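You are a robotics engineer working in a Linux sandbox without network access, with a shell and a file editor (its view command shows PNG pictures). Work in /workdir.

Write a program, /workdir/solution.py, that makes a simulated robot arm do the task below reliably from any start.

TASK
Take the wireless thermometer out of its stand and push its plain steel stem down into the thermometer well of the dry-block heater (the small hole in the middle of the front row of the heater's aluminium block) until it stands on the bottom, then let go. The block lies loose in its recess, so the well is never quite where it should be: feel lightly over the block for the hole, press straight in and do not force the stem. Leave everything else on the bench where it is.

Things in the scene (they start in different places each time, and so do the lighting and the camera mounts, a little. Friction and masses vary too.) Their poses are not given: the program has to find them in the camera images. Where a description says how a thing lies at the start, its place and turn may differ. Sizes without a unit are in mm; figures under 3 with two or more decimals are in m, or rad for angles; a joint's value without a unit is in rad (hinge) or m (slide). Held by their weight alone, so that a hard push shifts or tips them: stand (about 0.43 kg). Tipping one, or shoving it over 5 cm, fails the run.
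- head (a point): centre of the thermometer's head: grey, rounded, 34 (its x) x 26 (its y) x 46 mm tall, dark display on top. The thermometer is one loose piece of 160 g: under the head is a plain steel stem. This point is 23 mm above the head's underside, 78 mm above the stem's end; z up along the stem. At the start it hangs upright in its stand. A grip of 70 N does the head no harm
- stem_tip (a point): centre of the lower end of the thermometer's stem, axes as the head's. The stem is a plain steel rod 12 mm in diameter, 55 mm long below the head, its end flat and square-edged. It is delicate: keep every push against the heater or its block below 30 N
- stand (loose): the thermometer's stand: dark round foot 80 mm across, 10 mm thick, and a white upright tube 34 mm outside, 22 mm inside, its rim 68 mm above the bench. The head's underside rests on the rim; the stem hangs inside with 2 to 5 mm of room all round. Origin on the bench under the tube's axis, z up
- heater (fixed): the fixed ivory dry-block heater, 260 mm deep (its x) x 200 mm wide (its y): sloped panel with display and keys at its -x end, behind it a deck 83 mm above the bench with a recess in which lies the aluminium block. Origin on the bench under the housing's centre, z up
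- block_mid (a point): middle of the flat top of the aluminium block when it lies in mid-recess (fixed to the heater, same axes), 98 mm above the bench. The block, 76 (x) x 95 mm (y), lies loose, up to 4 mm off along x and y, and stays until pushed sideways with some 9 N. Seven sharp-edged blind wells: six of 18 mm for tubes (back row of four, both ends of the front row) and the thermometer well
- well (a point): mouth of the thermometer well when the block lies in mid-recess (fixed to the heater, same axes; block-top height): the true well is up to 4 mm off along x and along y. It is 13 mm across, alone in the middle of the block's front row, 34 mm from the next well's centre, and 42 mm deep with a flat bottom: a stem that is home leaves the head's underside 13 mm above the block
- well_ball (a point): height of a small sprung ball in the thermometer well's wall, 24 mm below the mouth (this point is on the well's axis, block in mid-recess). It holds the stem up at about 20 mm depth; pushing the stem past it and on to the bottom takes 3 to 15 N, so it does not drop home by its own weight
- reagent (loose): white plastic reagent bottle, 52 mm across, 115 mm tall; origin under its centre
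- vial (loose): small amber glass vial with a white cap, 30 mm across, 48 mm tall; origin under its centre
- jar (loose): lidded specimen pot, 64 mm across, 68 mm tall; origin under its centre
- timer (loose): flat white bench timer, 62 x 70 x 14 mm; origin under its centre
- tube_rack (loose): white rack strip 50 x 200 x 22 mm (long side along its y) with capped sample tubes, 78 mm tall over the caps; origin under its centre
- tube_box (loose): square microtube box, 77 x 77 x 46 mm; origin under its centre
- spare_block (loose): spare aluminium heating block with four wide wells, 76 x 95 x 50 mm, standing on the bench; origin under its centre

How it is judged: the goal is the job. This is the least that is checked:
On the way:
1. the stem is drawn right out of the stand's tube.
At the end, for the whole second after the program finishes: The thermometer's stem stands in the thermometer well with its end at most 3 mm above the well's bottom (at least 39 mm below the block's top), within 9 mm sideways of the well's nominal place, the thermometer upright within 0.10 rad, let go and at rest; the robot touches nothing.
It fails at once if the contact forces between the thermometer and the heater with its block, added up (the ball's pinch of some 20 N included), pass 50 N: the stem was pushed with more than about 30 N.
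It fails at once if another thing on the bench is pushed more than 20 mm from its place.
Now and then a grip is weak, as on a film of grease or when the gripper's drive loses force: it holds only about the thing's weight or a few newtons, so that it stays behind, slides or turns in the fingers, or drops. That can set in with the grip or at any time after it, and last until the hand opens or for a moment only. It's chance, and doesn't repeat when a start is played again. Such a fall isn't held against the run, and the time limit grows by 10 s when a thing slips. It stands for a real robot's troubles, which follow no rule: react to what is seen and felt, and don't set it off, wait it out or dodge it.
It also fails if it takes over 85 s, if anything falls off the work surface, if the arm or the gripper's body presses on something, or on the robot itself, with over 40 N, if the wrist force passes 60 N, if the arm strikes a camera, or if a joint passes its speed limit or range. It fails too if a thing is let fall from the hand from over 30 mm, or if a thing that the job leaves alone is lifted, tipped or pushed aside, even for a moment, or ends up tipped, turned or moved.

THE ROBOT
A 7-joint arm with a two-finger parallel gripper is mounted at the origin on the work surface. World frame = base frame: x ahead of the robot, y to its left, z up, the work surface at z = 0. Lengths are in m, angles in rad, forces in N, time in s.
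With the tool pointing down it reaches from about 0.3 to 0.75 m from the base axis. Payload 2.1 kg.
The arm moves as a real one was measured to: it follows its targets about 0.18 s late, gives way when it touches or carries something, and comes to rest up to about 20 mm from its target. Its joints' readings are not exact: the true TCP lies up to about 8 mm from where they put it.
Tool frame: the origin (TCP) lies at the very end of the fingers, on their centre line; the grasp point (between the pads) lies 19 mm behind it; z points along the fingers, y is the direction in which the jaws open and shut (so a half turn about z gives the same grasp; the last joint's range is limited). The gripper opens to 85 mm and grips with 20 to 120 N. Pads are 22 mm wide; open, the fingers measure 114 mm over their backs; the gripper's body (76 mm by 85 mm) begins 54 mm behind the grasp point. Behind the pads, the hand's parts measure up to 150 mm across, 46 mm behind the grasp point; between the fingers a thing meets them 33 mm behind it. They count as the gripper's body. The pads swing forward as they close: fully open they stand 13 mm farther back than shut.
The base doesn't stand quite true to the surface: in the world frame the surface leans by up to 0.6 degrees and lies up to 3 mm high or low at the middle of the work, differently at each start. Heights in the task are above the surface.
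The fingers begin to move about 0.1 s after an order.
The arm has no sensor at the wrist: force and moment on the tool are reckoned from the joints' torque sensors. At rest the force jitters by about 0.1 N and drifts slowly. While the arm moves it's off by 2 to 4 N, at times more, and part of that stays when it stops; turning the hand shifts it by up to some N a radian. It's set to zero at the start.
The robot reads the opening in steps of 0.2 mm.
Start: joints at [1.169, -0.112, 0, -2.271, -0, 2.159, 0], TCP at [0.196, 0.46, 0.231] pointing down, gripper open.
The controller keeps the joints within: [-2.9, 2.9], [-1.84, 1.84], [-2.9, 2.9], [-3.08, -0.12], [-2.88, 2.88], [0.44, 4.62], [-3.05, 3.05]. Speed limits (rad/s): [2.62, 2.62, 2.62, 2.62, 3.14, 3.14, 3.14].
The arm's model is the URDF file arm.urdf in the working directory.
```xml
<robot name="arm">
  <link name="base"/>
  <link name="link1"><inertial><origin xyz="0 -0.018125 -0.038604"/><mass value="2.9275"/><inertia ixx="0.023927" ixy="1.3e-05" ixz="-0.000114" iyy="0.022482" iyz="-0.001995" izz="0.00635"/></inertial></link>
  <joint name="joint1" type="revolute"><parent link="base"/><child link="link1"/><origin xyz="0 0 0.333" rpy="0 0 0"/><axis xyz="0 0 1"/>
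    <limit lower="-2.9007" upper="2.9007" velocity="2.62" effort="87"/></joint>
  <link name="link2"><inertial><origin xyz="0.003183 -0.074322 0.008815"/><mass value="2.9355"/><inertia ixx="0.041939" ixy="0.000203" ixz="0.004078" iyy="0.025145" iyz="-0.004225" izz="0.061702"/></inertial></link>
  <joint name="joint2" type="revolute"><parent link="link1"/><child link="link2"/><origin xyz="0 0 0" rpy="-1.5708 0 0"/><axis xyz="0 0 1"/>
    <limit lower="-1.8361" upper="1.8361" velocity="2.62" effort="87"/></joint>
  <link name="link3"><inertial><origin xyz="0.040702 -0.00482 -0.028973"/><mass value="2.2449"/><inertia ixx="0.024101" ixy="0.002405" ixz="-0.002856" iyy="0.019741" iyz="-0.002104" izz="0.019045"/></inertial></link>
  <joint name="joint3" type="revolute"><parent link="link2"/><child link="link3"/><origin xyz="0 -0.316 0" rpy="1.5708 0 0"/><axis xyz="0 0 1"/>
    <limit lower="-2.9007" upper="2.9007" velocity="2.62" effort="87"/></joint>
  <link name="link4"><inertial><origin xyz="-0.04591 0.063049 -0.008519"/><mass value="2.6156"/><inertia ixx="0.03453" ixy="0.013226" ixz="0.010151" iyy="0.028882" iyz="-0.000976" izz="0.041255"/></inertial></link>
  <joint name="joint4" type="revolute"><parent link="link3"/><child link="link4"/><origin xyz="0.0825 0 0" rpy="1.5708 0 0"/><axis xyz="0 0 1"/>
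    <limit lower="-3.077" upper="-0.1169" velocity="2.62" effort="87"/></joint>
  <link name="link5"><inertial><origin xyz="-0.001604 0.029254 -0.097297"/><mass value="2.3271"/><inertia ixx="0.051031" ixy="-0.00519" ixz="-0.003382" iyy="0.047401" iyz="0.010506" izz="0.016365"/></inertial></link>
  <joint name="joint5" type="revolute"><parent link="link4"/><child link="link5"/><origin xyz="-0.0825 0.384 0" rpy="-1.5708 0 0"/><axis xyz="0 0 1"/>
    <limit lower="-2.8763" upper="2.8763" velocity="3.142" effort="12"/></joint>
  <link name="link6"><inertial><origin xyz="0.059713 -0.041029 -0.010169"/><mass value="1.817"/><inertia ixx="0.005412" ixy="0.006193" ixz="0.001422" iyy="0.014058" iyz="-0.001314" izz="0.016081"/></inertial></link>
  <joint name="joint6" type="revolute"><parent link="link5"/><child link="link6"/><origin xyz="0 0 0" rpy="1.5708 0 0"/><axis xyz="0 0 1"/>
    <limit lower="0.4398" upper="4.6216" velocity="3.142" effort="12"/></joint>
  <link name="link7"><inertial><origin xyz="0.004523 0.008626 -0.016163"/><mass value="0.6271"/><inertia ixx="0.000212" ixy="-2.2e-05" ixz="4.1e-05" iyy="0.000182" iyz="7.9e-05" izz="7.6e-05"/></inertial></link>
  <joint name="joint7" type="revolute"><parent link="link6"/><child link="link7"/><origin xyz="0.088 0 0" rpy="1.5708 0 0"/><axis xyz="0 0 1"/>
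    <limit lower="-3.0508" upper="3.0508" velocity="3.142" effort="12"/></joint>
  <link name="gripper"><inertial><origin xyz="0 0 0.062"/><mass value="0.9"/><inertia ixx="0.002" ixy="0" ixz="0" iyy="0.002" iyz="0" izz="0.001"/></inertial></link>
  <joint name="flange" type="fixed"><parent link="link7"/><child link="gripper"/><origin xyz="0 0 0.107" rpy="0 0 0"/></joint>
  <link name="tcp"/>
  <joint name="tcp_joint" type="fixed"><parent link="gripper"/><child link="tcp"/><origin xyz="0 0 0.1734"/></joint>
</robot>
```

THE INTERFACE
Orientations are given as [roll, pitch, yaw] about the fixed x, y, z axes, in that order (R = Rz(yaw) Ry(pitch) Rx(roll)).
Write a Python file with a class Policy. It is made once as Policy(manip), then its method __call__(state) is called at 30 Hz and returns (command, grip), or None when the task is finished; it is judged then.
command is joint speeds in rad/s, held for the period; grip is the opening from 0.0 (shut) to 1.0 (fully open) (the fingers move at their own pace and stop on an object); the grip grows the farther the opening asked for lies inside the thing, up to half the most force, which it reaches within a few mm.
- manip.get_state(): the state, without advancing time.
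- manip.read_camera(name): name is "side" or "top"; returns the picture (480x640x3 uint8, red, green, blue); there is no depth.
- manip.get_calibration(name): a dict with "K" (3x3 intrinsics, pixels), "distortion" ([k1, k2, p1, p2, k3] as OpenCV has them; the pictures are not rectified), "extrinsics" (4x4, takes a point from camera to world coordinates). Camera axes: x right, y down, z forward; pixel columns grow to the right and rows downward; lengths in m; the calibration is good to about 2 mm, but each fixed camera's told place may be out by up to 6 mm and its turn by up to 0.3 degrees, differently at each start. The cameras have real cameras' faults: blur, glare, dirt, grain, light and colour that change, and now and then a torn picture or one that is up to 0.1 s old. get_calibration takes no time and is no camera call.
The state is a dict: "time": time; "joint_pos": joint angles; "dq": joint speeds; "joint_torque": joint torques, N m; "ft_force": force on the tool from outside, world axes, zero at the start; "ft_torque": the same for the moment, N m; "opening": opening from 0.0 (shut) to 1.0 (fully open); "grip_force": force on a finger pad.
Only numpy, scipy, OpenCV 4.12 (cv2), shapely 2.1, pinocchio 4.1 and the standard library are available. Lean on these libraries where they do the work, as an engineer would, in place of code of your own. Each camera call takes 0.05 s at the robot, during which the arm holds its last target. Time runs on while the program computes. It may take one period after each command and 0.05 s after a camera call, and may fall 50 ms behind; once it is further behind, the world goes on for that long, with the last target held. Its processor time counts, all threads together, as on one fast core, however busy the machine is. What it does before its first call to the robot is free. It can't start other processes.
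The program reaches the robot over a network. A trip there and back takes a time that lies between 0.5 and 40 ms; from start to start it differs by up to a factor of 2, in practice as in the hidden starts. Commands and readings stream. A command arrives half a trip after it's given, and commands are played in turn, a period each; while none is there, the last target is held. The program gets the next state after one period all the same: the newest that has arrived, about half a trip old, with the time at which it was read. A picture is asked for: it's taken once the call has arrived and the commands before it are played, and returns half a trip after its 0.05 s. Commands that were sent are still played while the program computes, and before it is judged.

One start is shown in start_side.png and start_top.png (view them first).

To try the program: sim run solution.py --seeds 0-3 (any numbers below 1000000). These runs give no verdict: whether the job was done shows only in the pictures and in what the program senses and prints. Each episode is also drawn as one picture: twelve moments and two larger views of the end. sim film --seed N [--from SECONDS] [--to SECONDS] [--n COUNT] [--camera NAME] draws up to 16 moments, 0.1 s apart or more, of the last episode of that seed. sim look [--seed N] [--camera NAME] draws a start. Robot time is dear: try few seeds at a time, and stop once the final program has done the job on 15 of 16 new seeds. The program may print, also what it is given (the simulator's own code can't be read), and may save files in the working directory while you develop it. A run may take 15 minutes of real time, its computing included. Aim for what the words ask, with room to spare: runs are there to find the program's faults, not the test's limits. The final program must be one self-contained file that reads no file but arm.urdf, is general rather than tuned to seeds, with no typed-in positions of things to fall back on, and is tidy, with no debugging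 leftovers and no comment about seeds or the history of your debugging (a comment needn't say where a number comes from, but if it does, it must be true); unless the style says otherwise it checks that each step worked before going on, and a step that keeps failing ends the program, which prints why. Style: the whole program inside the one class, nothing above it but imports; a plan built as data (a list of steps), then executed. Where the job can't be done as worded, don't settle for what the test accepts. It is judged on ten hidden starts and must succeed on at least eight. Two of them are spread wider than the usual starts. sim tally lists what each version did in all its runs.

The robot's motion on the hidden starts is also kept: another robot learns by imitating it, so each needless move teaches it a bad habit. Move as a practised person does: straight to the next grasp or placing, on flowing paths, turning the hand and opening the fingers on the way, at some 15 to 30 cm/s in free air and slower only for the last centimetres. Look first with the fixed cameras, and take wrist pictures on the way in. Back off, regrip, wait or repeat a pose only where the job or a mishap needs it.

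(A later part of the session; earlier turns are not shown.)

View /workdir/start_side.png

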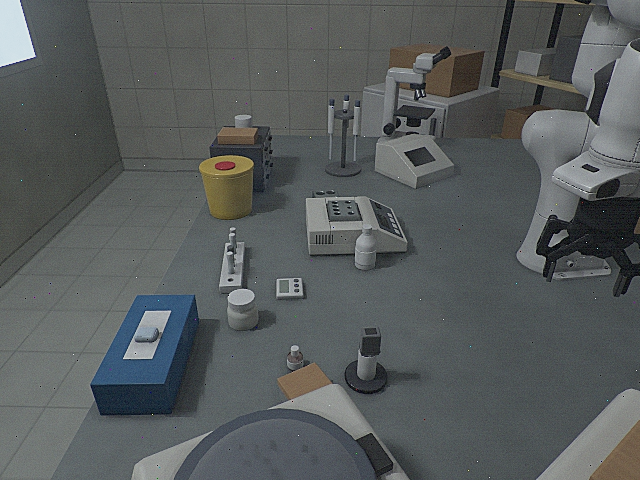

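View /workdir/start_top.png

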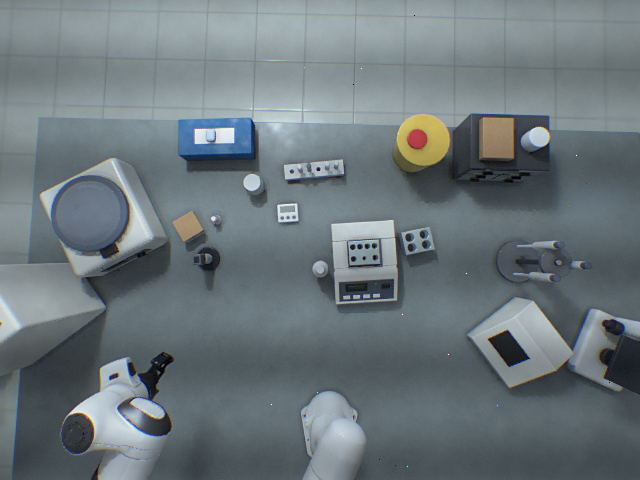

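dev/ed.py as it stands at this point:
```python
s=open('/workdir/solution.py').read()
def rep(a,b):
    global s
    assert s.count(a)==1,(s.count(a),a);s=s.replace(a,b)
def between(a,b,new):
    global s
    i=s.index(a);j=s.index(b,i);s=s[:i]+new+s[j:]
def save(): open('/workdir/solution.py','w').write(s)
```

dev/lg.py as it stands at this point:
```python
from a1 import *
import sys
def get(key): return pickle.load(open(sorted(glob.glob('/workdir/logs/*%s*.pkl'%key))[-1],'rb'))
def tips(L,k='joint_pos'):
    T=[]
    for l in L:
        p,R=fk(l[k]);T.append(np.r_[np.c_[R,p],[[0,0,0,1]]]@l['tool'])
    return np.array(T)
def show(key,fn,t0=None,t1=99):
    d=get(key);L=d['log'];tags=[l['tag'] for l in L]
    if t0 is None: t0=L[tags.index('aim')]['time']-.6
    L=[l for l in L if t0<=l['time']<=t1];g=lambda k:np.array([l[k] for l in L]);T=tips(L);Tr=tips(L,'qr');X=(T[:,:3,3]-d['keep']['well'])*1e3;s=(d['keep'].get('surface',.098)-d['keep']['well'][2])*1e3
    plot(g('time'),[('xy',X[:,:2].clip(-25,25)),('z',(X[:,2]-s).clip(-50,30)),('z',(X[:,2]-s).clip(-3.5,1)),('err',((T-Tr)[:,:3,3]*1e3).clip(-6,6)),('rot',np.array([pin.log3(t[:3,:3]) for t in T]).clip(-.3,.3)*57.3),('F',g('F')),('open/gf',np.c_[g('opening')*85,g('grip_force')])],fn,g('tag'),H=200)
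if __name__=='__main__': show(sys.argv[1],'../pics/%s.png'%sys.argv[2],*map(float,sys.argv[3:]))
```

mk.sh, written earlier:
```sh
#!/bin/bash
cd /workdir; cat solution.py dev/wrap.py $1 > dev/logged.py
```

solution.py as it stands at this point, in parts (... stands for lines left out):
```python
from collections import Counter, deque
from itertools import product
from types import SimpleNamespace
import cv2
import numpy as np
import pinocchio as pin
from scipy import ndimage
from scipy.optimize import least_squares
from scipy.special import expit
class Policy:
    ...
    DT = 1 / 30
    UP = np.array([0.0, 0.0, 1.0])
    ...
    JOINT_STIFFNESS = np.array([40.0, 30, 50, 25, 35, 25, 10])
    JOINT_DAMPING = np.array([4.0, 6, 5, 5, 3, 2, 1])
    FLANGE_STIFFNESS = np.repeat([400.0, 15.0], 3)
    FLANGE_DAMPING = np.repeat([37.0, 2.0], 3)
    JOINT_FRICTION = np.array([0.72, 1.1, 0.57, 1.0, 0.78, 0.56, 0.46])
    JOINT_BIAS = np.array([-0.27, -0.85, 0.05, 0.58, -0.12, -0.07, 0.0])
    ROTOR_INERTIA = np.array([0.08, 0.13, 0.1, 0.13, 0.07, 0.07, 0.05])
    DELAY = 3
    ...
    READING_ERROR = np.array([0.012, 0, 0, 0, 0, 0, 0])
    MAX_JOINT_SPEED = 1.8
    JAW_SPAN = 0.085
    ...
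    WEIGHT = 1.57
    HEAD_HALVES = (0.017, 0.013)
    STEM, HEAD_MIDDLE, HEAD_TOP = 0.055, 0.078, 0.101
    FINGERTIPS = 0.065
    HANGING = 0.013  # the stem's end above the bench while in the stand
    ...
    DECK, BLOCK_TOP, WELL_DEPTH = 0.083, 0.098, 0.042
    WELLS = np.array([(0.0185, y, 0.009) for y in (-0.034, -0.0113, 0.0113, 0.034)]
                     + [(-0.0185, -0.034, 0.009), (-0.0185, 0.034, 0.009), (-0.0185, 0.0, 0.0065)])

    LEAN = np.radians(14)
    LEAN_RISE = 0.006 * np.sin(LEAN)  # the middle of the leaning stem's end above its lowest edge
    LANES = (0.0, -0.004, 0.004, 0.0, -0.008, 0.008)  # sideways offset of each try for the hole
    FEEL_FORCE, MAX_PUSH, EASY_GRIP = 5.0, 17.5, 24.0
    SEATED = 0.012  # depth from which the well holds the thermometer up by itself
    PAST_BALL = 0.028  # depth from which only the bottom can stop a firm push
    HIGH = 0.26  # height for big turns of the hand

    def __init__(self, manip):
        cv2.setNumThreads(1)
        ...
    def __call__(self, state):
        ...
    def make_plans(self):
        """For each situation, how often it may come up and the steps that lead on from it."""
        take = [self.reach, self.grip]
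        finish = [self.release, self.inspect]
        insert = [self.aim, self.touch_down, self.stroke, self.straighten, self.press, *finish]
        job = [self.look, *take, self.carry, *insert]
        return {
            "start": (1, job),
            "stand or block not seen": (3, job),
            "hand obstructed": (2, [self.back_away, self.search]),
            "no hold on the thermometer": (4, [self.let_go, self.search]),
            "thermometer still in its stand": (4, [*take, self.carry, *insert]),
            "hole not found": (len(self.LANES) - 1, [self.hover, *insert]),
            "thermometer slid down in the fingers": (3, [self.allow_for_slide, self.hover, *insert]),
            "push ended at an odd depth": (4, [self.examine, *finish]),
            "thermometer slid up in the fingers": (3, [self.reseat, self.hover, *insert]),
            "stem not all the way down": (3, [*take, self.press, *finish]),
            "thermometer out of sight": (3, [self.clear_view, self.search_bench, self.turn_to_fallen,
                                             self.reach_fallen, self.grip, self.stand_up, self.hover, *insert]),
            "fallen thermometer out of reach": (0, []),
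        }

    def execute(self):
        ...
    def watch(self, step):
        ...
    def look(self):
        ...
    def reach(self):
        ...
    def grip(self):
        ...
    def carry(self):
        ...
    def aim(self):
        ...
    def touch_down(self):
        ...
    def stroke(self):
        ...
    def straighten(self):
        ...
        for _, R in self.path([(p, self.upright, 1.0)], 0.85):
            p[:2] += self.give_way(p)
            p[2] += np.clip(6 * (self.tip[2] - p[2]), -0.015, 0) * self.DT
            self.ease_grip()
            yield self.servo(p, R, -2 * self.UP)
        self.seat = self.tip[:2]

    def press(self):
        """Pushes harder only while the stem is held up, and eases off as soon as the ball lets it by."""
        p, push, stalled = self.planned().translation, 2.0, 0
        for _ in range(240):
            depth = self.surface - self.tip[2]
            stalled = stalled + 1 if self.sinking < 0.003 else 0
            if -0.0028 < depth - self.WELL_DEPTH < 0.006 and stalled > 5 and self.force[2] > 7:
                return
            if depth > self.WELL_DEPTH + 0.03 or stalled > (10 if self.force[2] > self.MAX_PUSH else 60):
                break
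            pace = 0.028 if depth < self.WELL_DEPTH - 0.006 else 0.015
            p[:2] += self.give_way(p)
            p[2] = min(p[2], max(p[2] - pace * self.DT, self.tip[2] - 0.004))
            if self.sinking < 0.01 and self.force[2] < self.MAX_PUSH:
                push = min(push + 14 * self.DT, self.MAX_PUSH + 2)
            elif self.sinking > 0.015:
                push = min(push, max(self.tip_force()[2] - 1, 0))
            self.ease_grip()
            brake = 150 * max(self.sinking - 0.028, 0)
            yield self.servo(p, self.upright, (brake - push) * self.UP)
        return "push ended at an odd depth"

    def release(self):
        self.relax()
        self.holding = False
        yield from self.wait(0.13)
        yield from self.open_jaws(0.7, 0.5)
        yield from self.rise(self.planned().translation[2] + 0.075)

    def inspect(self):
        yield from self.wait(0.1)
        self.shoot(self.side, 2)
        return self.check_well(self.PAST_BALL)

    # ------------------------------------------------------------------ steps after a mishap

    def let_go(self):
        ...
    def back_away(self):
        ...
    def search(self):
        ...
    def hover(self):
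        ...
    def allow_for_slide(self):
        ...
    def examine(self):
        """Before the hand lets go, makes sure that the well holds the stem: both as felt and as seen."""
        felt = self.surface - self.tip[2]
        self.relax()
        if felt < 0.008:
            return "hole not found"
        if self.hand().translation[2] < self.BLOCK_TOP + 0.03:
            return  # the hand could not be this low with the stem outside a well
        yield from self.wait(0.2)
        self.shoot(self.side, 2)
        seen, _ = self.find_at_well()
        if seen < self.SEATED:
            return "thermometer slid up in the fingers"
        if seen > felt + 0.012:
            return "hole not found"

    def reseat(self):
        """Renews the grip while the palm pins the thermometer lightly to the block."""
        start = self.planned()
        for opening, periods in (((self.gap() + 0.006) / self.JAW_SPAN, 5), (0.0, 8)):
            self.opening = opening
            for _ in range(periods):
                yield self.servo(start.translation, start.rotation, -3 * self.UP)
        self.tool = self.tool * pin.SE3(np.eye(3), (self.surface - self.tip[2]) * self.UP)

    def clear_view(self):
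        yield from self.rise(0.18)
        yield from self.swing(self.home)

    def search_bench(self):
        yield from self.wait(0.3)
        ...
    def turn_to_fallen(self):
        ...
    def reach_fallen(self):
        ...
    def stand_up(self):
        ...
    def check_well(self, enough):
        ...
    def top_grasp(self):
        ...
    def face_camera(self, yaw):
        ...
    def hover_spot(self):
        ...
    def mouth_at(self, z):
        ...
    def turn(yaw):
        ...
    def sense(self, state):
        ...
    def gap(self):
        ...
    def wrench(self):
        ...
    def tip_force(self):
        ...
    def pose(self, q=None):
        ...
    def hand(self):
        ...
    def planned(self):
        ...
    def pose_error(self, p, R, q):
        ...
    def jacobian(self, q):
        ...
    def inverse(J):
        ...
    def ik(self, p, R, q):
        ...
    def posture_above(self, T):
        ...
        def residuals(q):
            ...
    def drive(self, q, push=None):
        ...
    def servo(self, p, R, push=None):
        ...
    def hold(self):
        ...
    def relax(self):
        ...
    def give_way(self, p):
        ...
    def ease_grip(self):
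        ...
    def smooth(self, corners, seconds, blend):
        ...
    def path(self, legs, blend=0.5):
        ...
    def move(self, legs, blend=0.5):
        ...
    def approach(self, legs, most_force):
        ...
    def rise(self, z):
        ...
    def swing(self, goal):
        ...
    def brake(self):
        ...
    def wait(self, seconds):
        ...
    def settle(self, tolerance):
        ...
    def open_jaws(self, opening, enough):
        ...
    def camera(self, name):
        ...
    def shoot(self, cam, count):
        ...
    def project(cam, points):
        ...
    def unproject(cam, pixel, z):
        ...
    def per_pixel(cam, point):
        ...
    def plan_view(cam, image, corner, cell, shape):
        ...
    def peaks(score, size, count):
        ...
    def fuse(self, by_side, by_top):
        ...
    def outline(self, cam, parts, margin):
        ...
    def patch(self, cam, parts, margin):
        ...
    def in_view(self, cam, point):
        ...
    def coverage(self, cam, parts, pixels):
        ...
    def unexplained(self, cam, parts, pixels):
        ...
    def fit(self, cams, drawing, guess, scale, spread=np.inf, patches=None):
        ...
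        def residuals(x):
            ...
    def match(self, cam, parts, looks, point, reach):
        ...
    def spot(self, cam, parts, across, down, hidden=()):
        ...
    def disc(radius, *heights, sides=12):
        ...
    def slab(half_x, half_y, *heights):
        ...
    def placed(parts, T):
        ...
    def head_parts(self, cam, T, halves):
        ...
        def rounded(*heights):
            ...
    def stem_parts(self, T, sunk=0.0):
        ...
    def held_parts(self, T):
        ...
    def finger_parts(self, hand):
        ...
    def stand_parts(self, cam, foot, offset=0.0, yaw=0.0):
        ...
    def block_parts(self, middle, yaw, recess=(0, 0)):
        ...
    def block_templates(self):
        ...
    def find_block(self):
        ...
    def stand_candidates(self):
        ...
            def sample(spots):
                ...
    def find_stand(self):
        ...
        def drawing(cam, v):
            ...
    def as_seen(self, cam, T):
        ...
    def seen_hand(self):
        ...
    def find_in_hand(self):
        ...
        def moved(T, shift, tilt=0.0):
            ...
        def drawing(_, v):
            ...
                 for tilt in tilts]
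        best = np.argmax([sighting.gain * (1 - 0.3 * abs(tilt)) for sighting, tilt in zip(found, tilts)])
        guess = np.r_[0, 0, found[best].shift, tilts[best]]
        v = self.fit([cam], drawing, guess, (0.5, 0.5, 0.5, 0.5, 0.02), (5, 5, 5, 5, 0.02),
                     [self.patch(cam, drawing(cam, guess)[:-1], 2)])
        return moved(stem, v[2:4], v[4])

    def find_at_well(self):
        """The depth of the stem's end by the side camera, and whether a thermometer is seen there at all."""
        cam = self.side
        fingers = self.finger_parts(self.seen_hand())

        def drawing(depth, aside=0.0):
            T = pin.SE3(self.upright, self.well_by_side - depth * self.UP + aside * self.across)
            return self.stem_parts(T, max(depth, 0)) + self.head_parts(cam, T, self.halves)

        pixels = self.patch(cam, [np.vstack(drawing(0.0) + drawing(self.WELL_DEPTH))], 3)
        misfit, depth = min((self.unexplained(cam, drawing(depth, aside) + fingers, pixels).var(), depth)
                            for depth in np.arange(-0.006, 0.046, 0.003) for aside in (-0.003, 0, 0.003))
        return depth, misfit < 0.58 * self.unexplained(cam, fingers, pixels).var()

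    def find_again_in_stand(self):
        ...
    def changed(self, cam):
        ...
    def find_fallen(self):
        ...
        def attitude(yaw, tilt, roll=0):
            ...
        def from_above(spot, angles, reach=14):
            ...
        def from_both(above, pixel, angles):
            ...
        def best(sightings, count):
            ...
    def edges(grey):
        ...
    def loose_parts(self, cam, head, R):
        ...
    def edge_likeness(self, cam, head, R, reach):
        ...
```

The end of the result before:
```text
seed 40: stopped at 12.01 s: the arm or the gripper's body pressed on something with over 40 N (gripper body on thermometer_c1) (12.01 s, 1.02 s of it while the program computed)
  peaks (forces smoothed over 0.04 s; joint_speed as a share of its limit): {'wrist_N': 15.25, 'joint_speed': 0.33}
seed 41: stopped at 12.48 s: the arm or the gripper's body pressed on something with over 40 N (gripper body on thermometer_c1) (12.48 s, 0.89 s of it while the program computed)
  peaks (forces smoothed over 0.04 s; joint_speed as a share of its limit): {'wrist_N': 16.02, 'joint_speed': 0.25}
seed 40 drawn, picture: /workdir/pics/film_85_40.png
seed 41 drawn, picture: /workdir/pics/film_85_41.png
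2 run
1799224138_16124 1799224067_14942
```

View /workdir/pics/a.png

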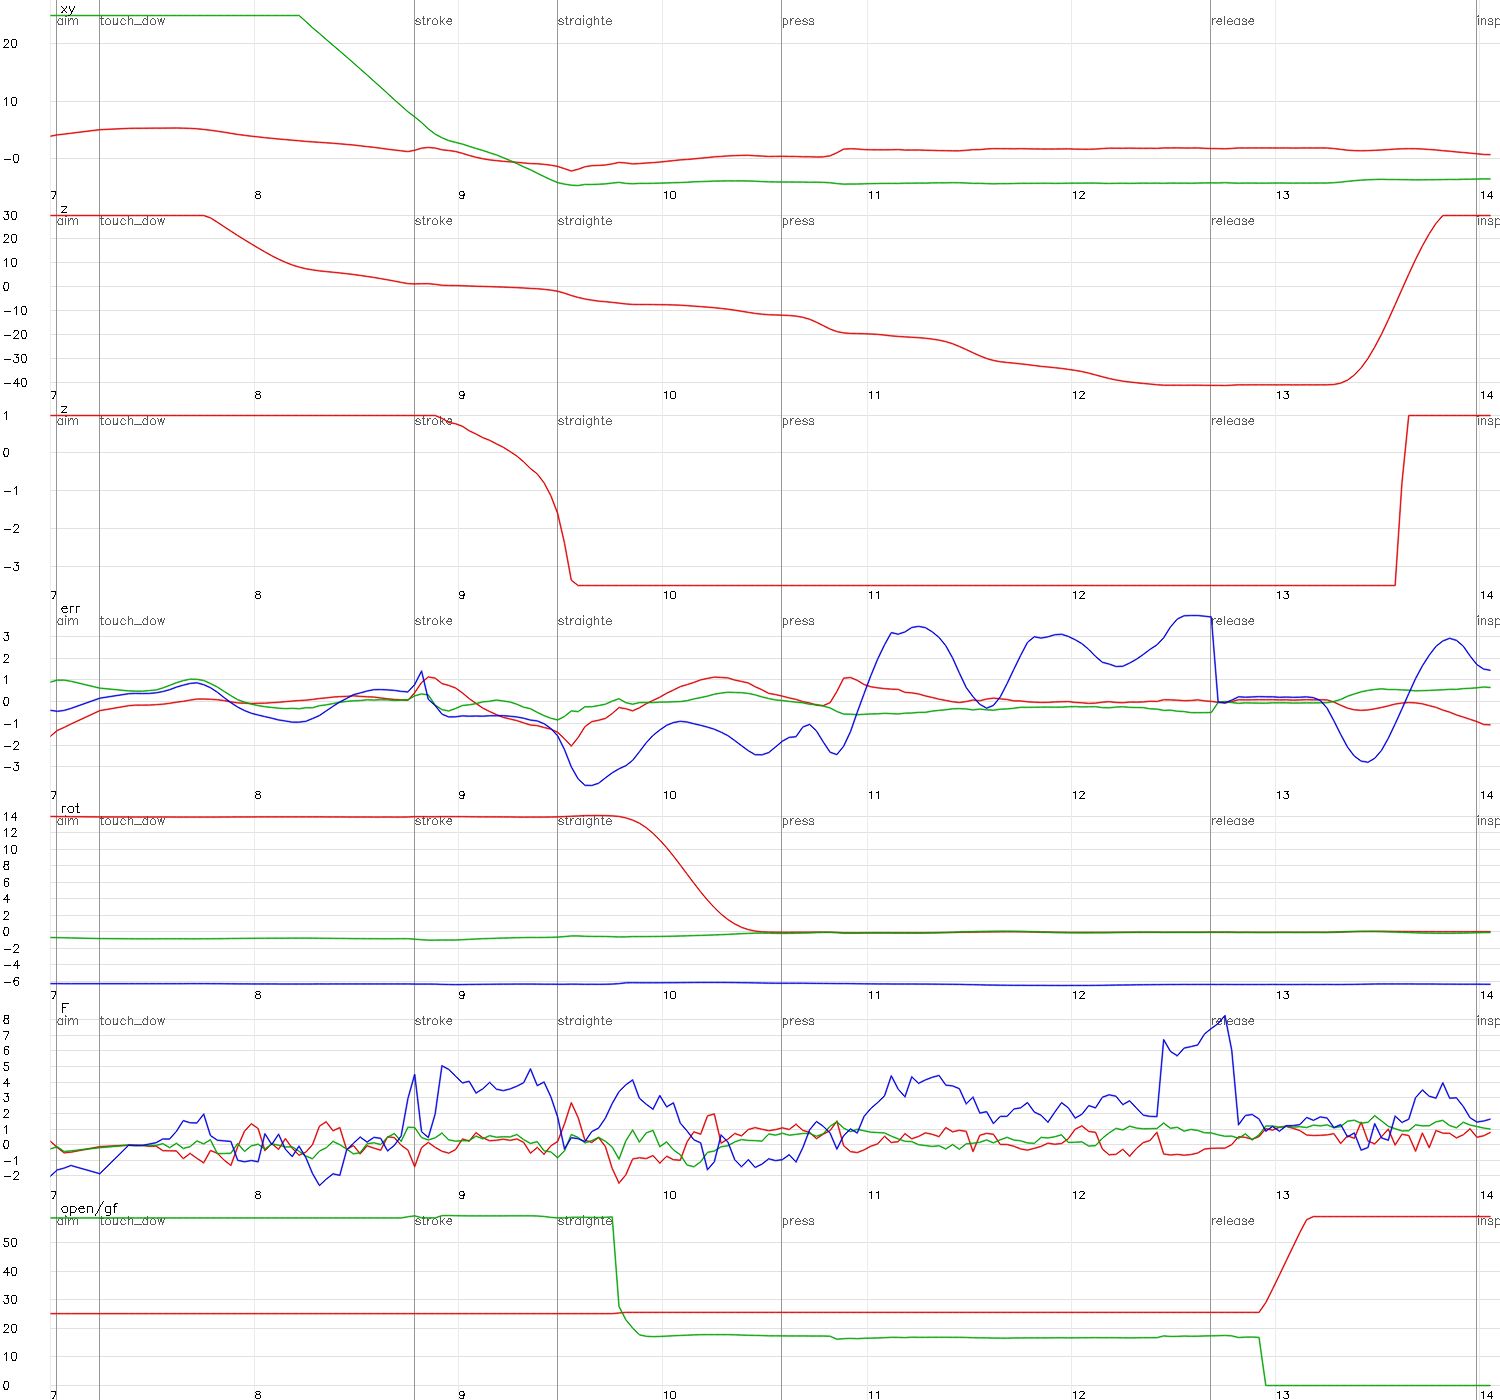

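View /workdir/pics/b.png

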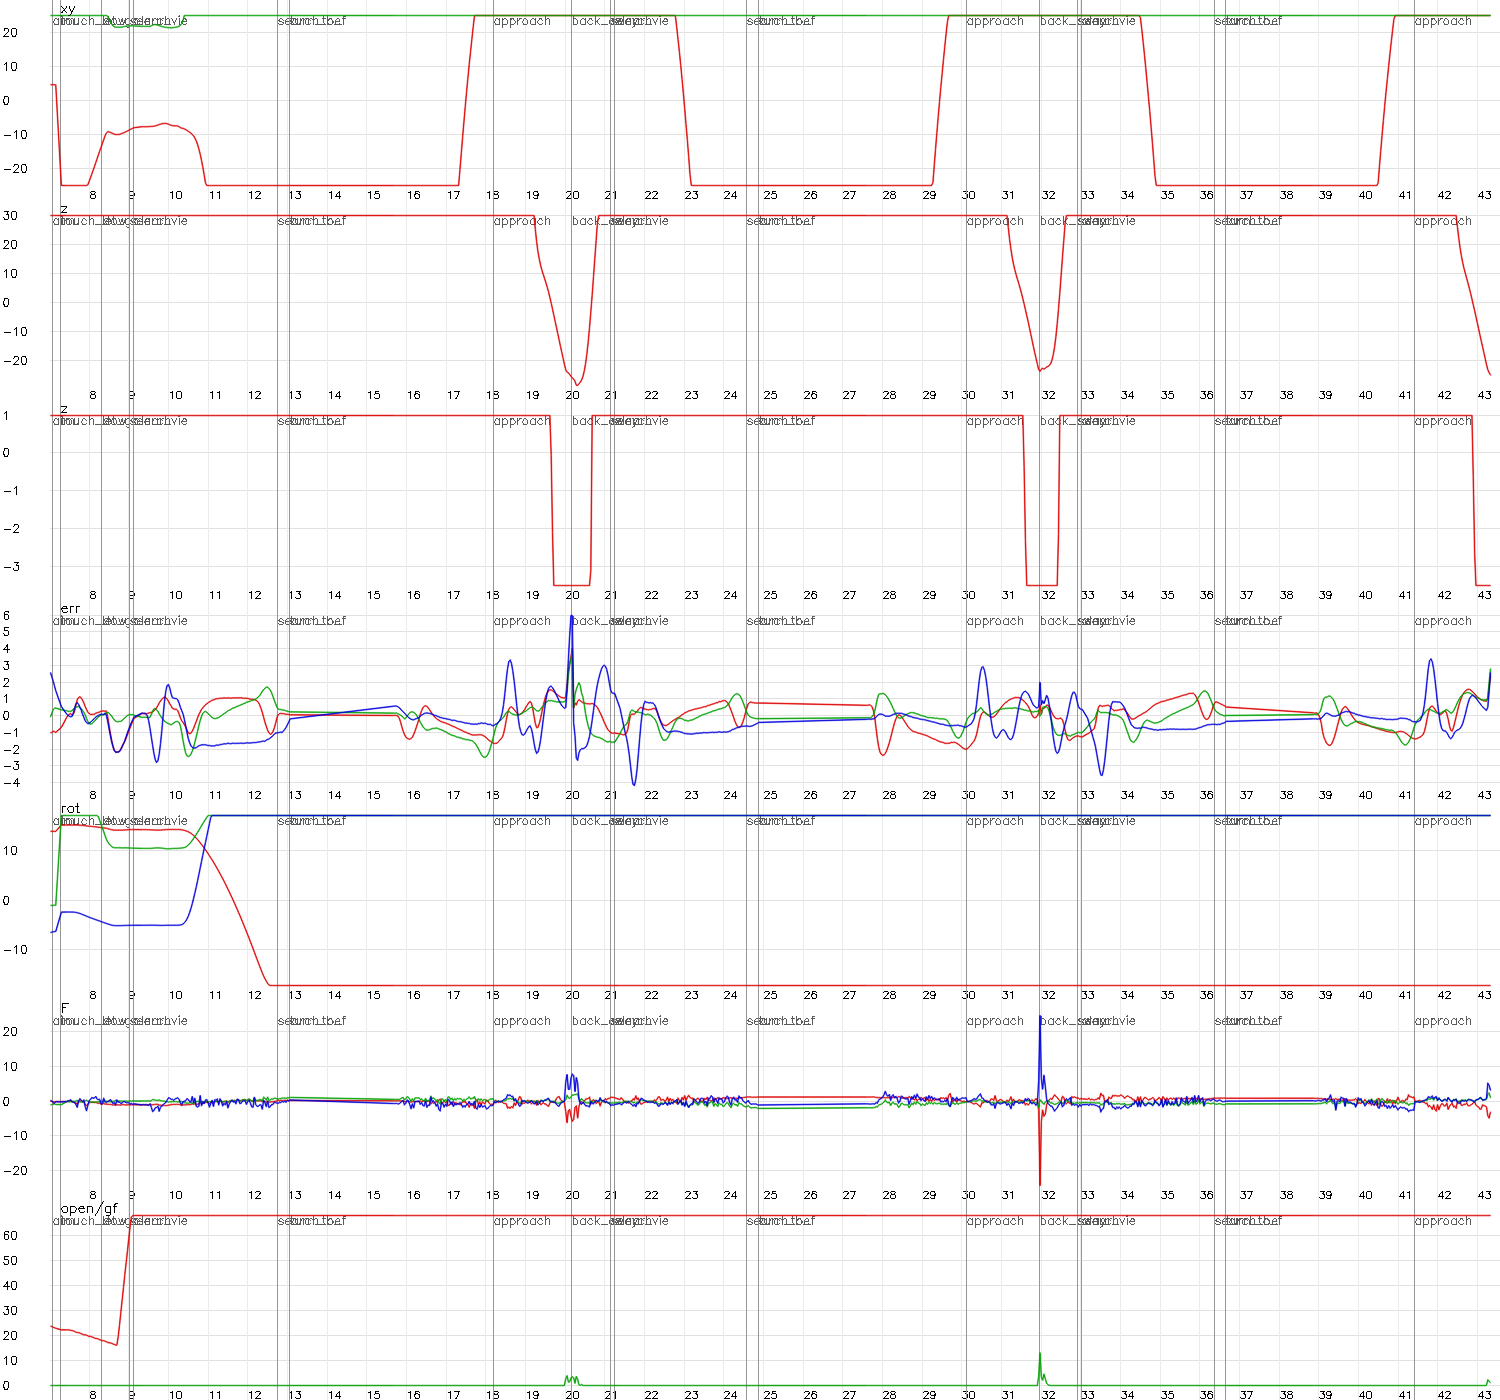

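```bash
cd /workdir/dev && python3 - <<'EOF'
from ed import *
between("    def press(self)","    def release(self)",'''    def press(self):
        """Pushes harder only while the stem is held up, and eases off as soon as the ball lets it by.

        A firm push would wedge a head that has slid up into the hand, so a picture must first rule that out.
        """
        p, push, stalled, limit = self.planned().translation, 2.0, 0, self.GENTLE_PUSH
        for _ in range(240):
            depth = self.surface - self.tip[2]
            stalled = stalled + 1 if self.sinking < 0.003 else 0
            if -0.0028 < depth - self.WELL_DEPTH < 0.006 and stalled > 5 and self.force[2] > 7:
                return
            if depth > self.WELL_DEPTH + 0.03 or stalled > (10 if self.force[2] > limit else 40):
                if limit == self.FIRM_PUSH or not self.SEATED < depth < self.WELL_DEPTH:
                    break
                self.shoot(self.side, 2)
                if abs(self.find_at_well()[0] - depth) > 0.009:
                    break
                limit, stalled = self.FIRM_PUSH, 0
            pace = 0.028 if depth < self.WELL_DEPTH - 0.006 else 0.015
            p[:2] += self.give_way(p)
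            p[2] = min(p[2], max(p[2] - pace * self.DT, self.tip[2] - 0.004))
            if self.sinking < 0.01 and self.force[2] < limit:
                push = min(push + 14 * self.DT, limit + 3)
            elif self.sinking > 0.015:
                push = min(push, max(self.tip_force()[2] - 1, 0))
            self.ease_grip()
            brake = 150 * max(self.sinking - 0.028, 0)
            yield self.servo(p, self.upright, (brake - push) * self.UP)
        return "push ended at an odd depth"

''')
rep("FEEL_FORCE, MAX_PUSH, EASY_GRIP = 5.0, 17.5, 24.0","FEEL_FORCE, GENTLE_PUSH, FIRM_PUSH, EASY_GRIP = 5.0, 7.5, 17.5, 24.0")
between("    def reseat(self)","    def clear_view",'''    def reseat(self):
        """Leaves the thermometer standing on the block between the jaws while the hand goes back up the head."""
        start = self.planned()
        self.holding = False
        self.opening = (self.gap() + 0.007 * self.tries["thermometer slid up in the fingers"]) / self.JAW_SPAN
        yield from self.wait(0.07)
        yield from self.move([(np.r_[start.translation[:2], self.surface], start.rotation, 0.1)], 0.2)

''')
rep("[self.reseat, self.hover, *insert]","[self.reseat, self.grip, self.hover, *insert]")
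save()
w=open('wrap.py').read()
w=w.replace("        return r\n#EXTRA","        if s.step=='press' and s.force[2]>9 and len(s._log)%4==0: _pk.dump(dict(log=s._log[-200:],keep=dict(well=s.well,surface=s.surface)), open(s._name, 'wb'))\n        return r\n#EXTRA")
open('wrap.py','w').write(w)
EOF
cd ..; dev/mk.sh dev/fault.py;  sim run dev/logged.py --seeds 40,41
cd dev; export OMP_NUM_THREADS=1; set -- $(ls -t ../logs | head -2 | sed 's/r_//;s/.pkl//'); echo $@; python3 lg.py $2 a 7;  python3 lg.py $1 b 7
```

```text
seed 40: stopped at 11.80 s: the arm or the gripper's body pressed on something with over 40 N (gripper body on thermometer_c1) (11.8 s, 0.61 s of it while the program computed)
  peaks (forces smoothed over 0.04 s; joint_speed as a share of its limit): {'wrist_N': 17.0, 'joint_speed': 0.33}
seed 41: ran (22.56 s, 0.82 s of it while the program computed)
  peaks (forces smoothed over 0.04 s; joint_speed as a share of its limit): {'wrist_N': 7.13, 'joint_speed': 0.27}
  printed:
    11.6 s, press: push ended at an odd depth
    12.0 s, examine: thermometer slid up in the fingers
    The thermometer stands in its well.
    log /workdir/logs/r_1799224400_20616.pkl
seed 40 drawn, picture: /workdir/pics/film_87_40.png
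seed 41 drawn, picture: /workdir/pics/film_87_41.png
2 run
1799224400_20616 1799224400_20615
```

View /workdir/pics/a.png

View /workdir/pics/b.png

View /workdir/pics/film_87_40.png

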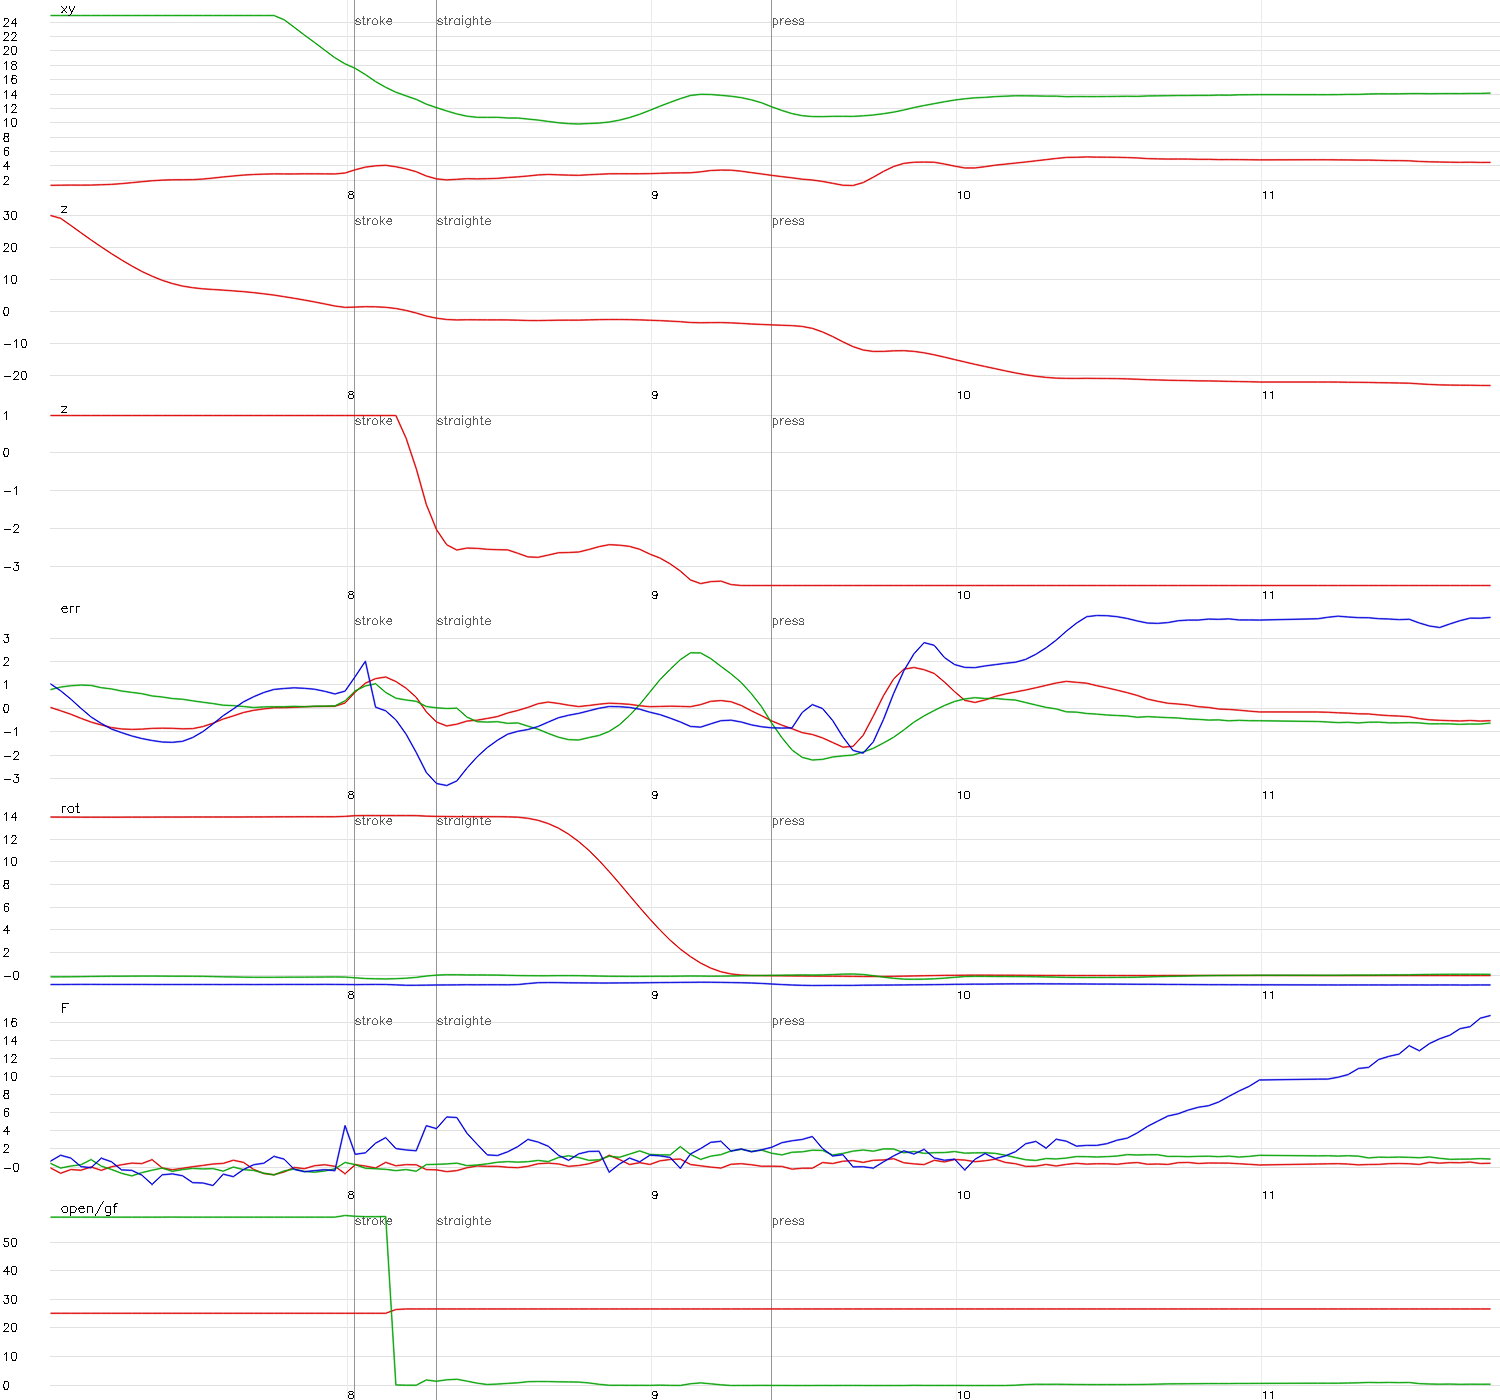

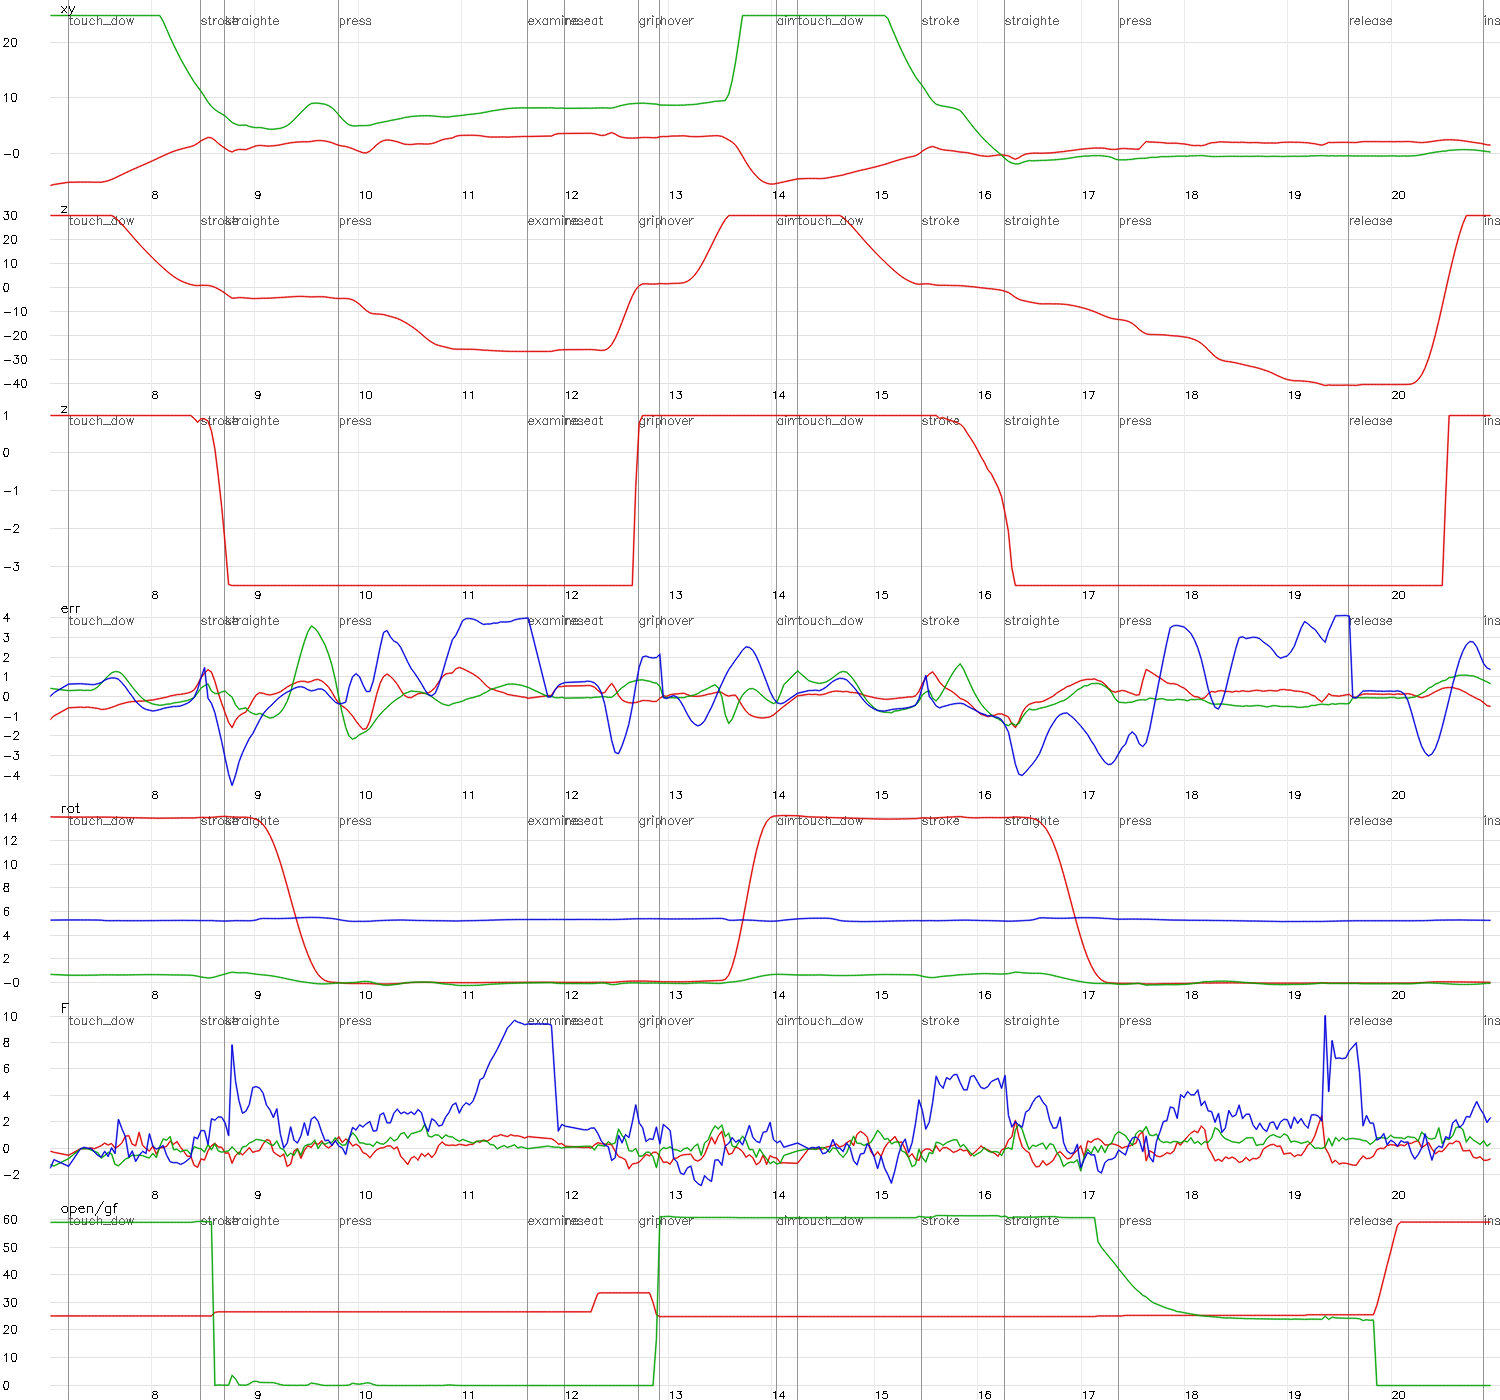

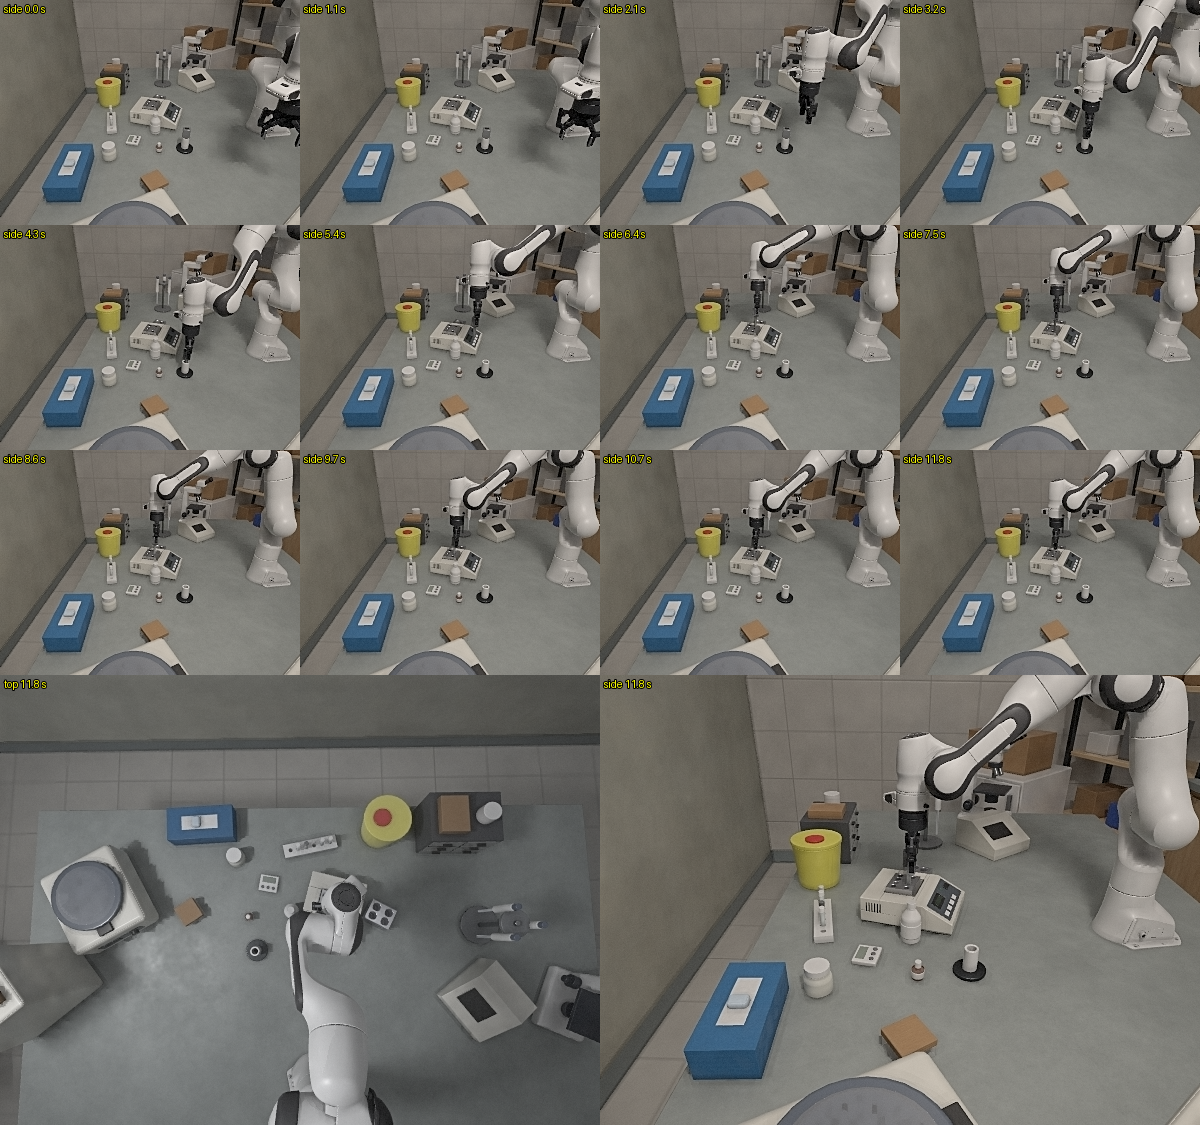

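```bash
cd /workdir/dev && python3 - <<'EOF'
from ed import *
rep('''    def find_at_well(self):
        """The depth of the stem's end by the side camera, and whether a thermometer is seen there at all."""
''','''    def seen_depth(self):
        """By a fresh picture, how far the held thermometer has really sunk from where it was set down."""
        self.shoot(self.side, 2)
        return self.find_upright(np.r_[self.tip[:2], self.surface] + self.well_by_side - self.mouth)[0]

    def find_upright(self, mouth):
        """The depth of the stem's end below a point, by the side camera, and whether a thermometer is there at all."""
''')
rep("T = pin.SE3(self.upright, self.well_by_side - depth","T = pin.SE3(self.upright, mouth - depth")
rep("""                self.shoot(self.side, 2)
                if abs(self.find_at_well()[0] - depth) > 0.009:
""","""                if abs(self.seen_depth() - depth) > 0.008:
""")
rep("""        self.shoot(self.side, 2)
        seen, _ = self.find_at_well()
""","""        seen = self.seen_depth()
""")
rep("self.find_at_well()","self.find_upright(self.well_by_side)")
rep("self.BLOCK_TOP + 0.03:","self.BLOCK_TOP + 0.028:")
save()
EOF
cat > peek.py <<'EOF'
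_Peek = Policy
class Policy(_Peek):
    _seen = False
    def __call__(s, st):
        if s.step == 'press' and not s._seen and s.surface - s.tip[2] > .017 and s.sinking < .003:
            s._seen = True; s.step = 'peek'; print('felt %.0f seen %.0f' % ((s.surface - s.tip[2]) * 1e3, s.seen_depth() * 1e3)); s.step = 'press'
        return super().__call__(st)
EOF
cd ..; cat dev/fault.py dev/peek.py > dev/fp.py; dev/mk.sh dev/fp.py;  sim run dev/logged.py --seeds 40,42,43
```

```text
seed 40: ran (56.51 s, 7.77 s of it while the program computed)
  peaks (forces smoothed over 0.04 s; joint_speed as a share of its limit): {'wrist_N': 8.86, 'joint_speed': 0.33}
  printed:
    felt 21 seen 15
    11.1 s, press: push ended at an odd depth
    13.0 s, inspect: thermometer out of sight
    25.6 s, grip: no hold on the thermometer
    27.4 s, search: thermometer out of sight
    39.4 s, grip: no hold on the thermometer
    41.2 s, search: thermometer out of sight
    53.1 s, grip: no hold on the thermometer
    54.9 s, search: thermometer out of sight
    Giving up: thermometer out of sight.
    log /workdir/logs/r_1799224508_22752.pkl
seed 42: ran (23.12 s, 0.84 s of it while the program computed)
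  peaks (forces smoothed over 0.04 s; joint_speed as a share of its limit): {'wrist_N': 7.95, 'joint_speed': 0.28}
  printed:
    felt 19 seen -3
    11.9 s, press: push ended at an odd depth
    12.3 s, examine: thermometer slid up in the fingers
    The thermometer stands in its well.
    log /workdir/logs/r_1799224508_22754.pkl
seed 43: ran (23.09 s, 1.01 s of it while the program computed)
  peaks (forces smoothed over 0.04 s; joint_speed as a share of its limit): {'wrist_N': 9.3, 'joint_speed': 0.29}
  printed:
    felt 21 seen 0
    12.1 s, press: push ended at an odd depth
    12.5 s, examine: thermometer slid up in the fingers
    The thermometer stands in its well.
    log /workdir/logs/r_1799224509_22756.pkl
seed 40 drawn, picture: /workdir/pics/film_90_40.png
seed 42 drawn, picture: /workdir/pics/film_90_42.png
seed 43 drawn, picture: /workdir/pics/film_90_43.png
3 run
```

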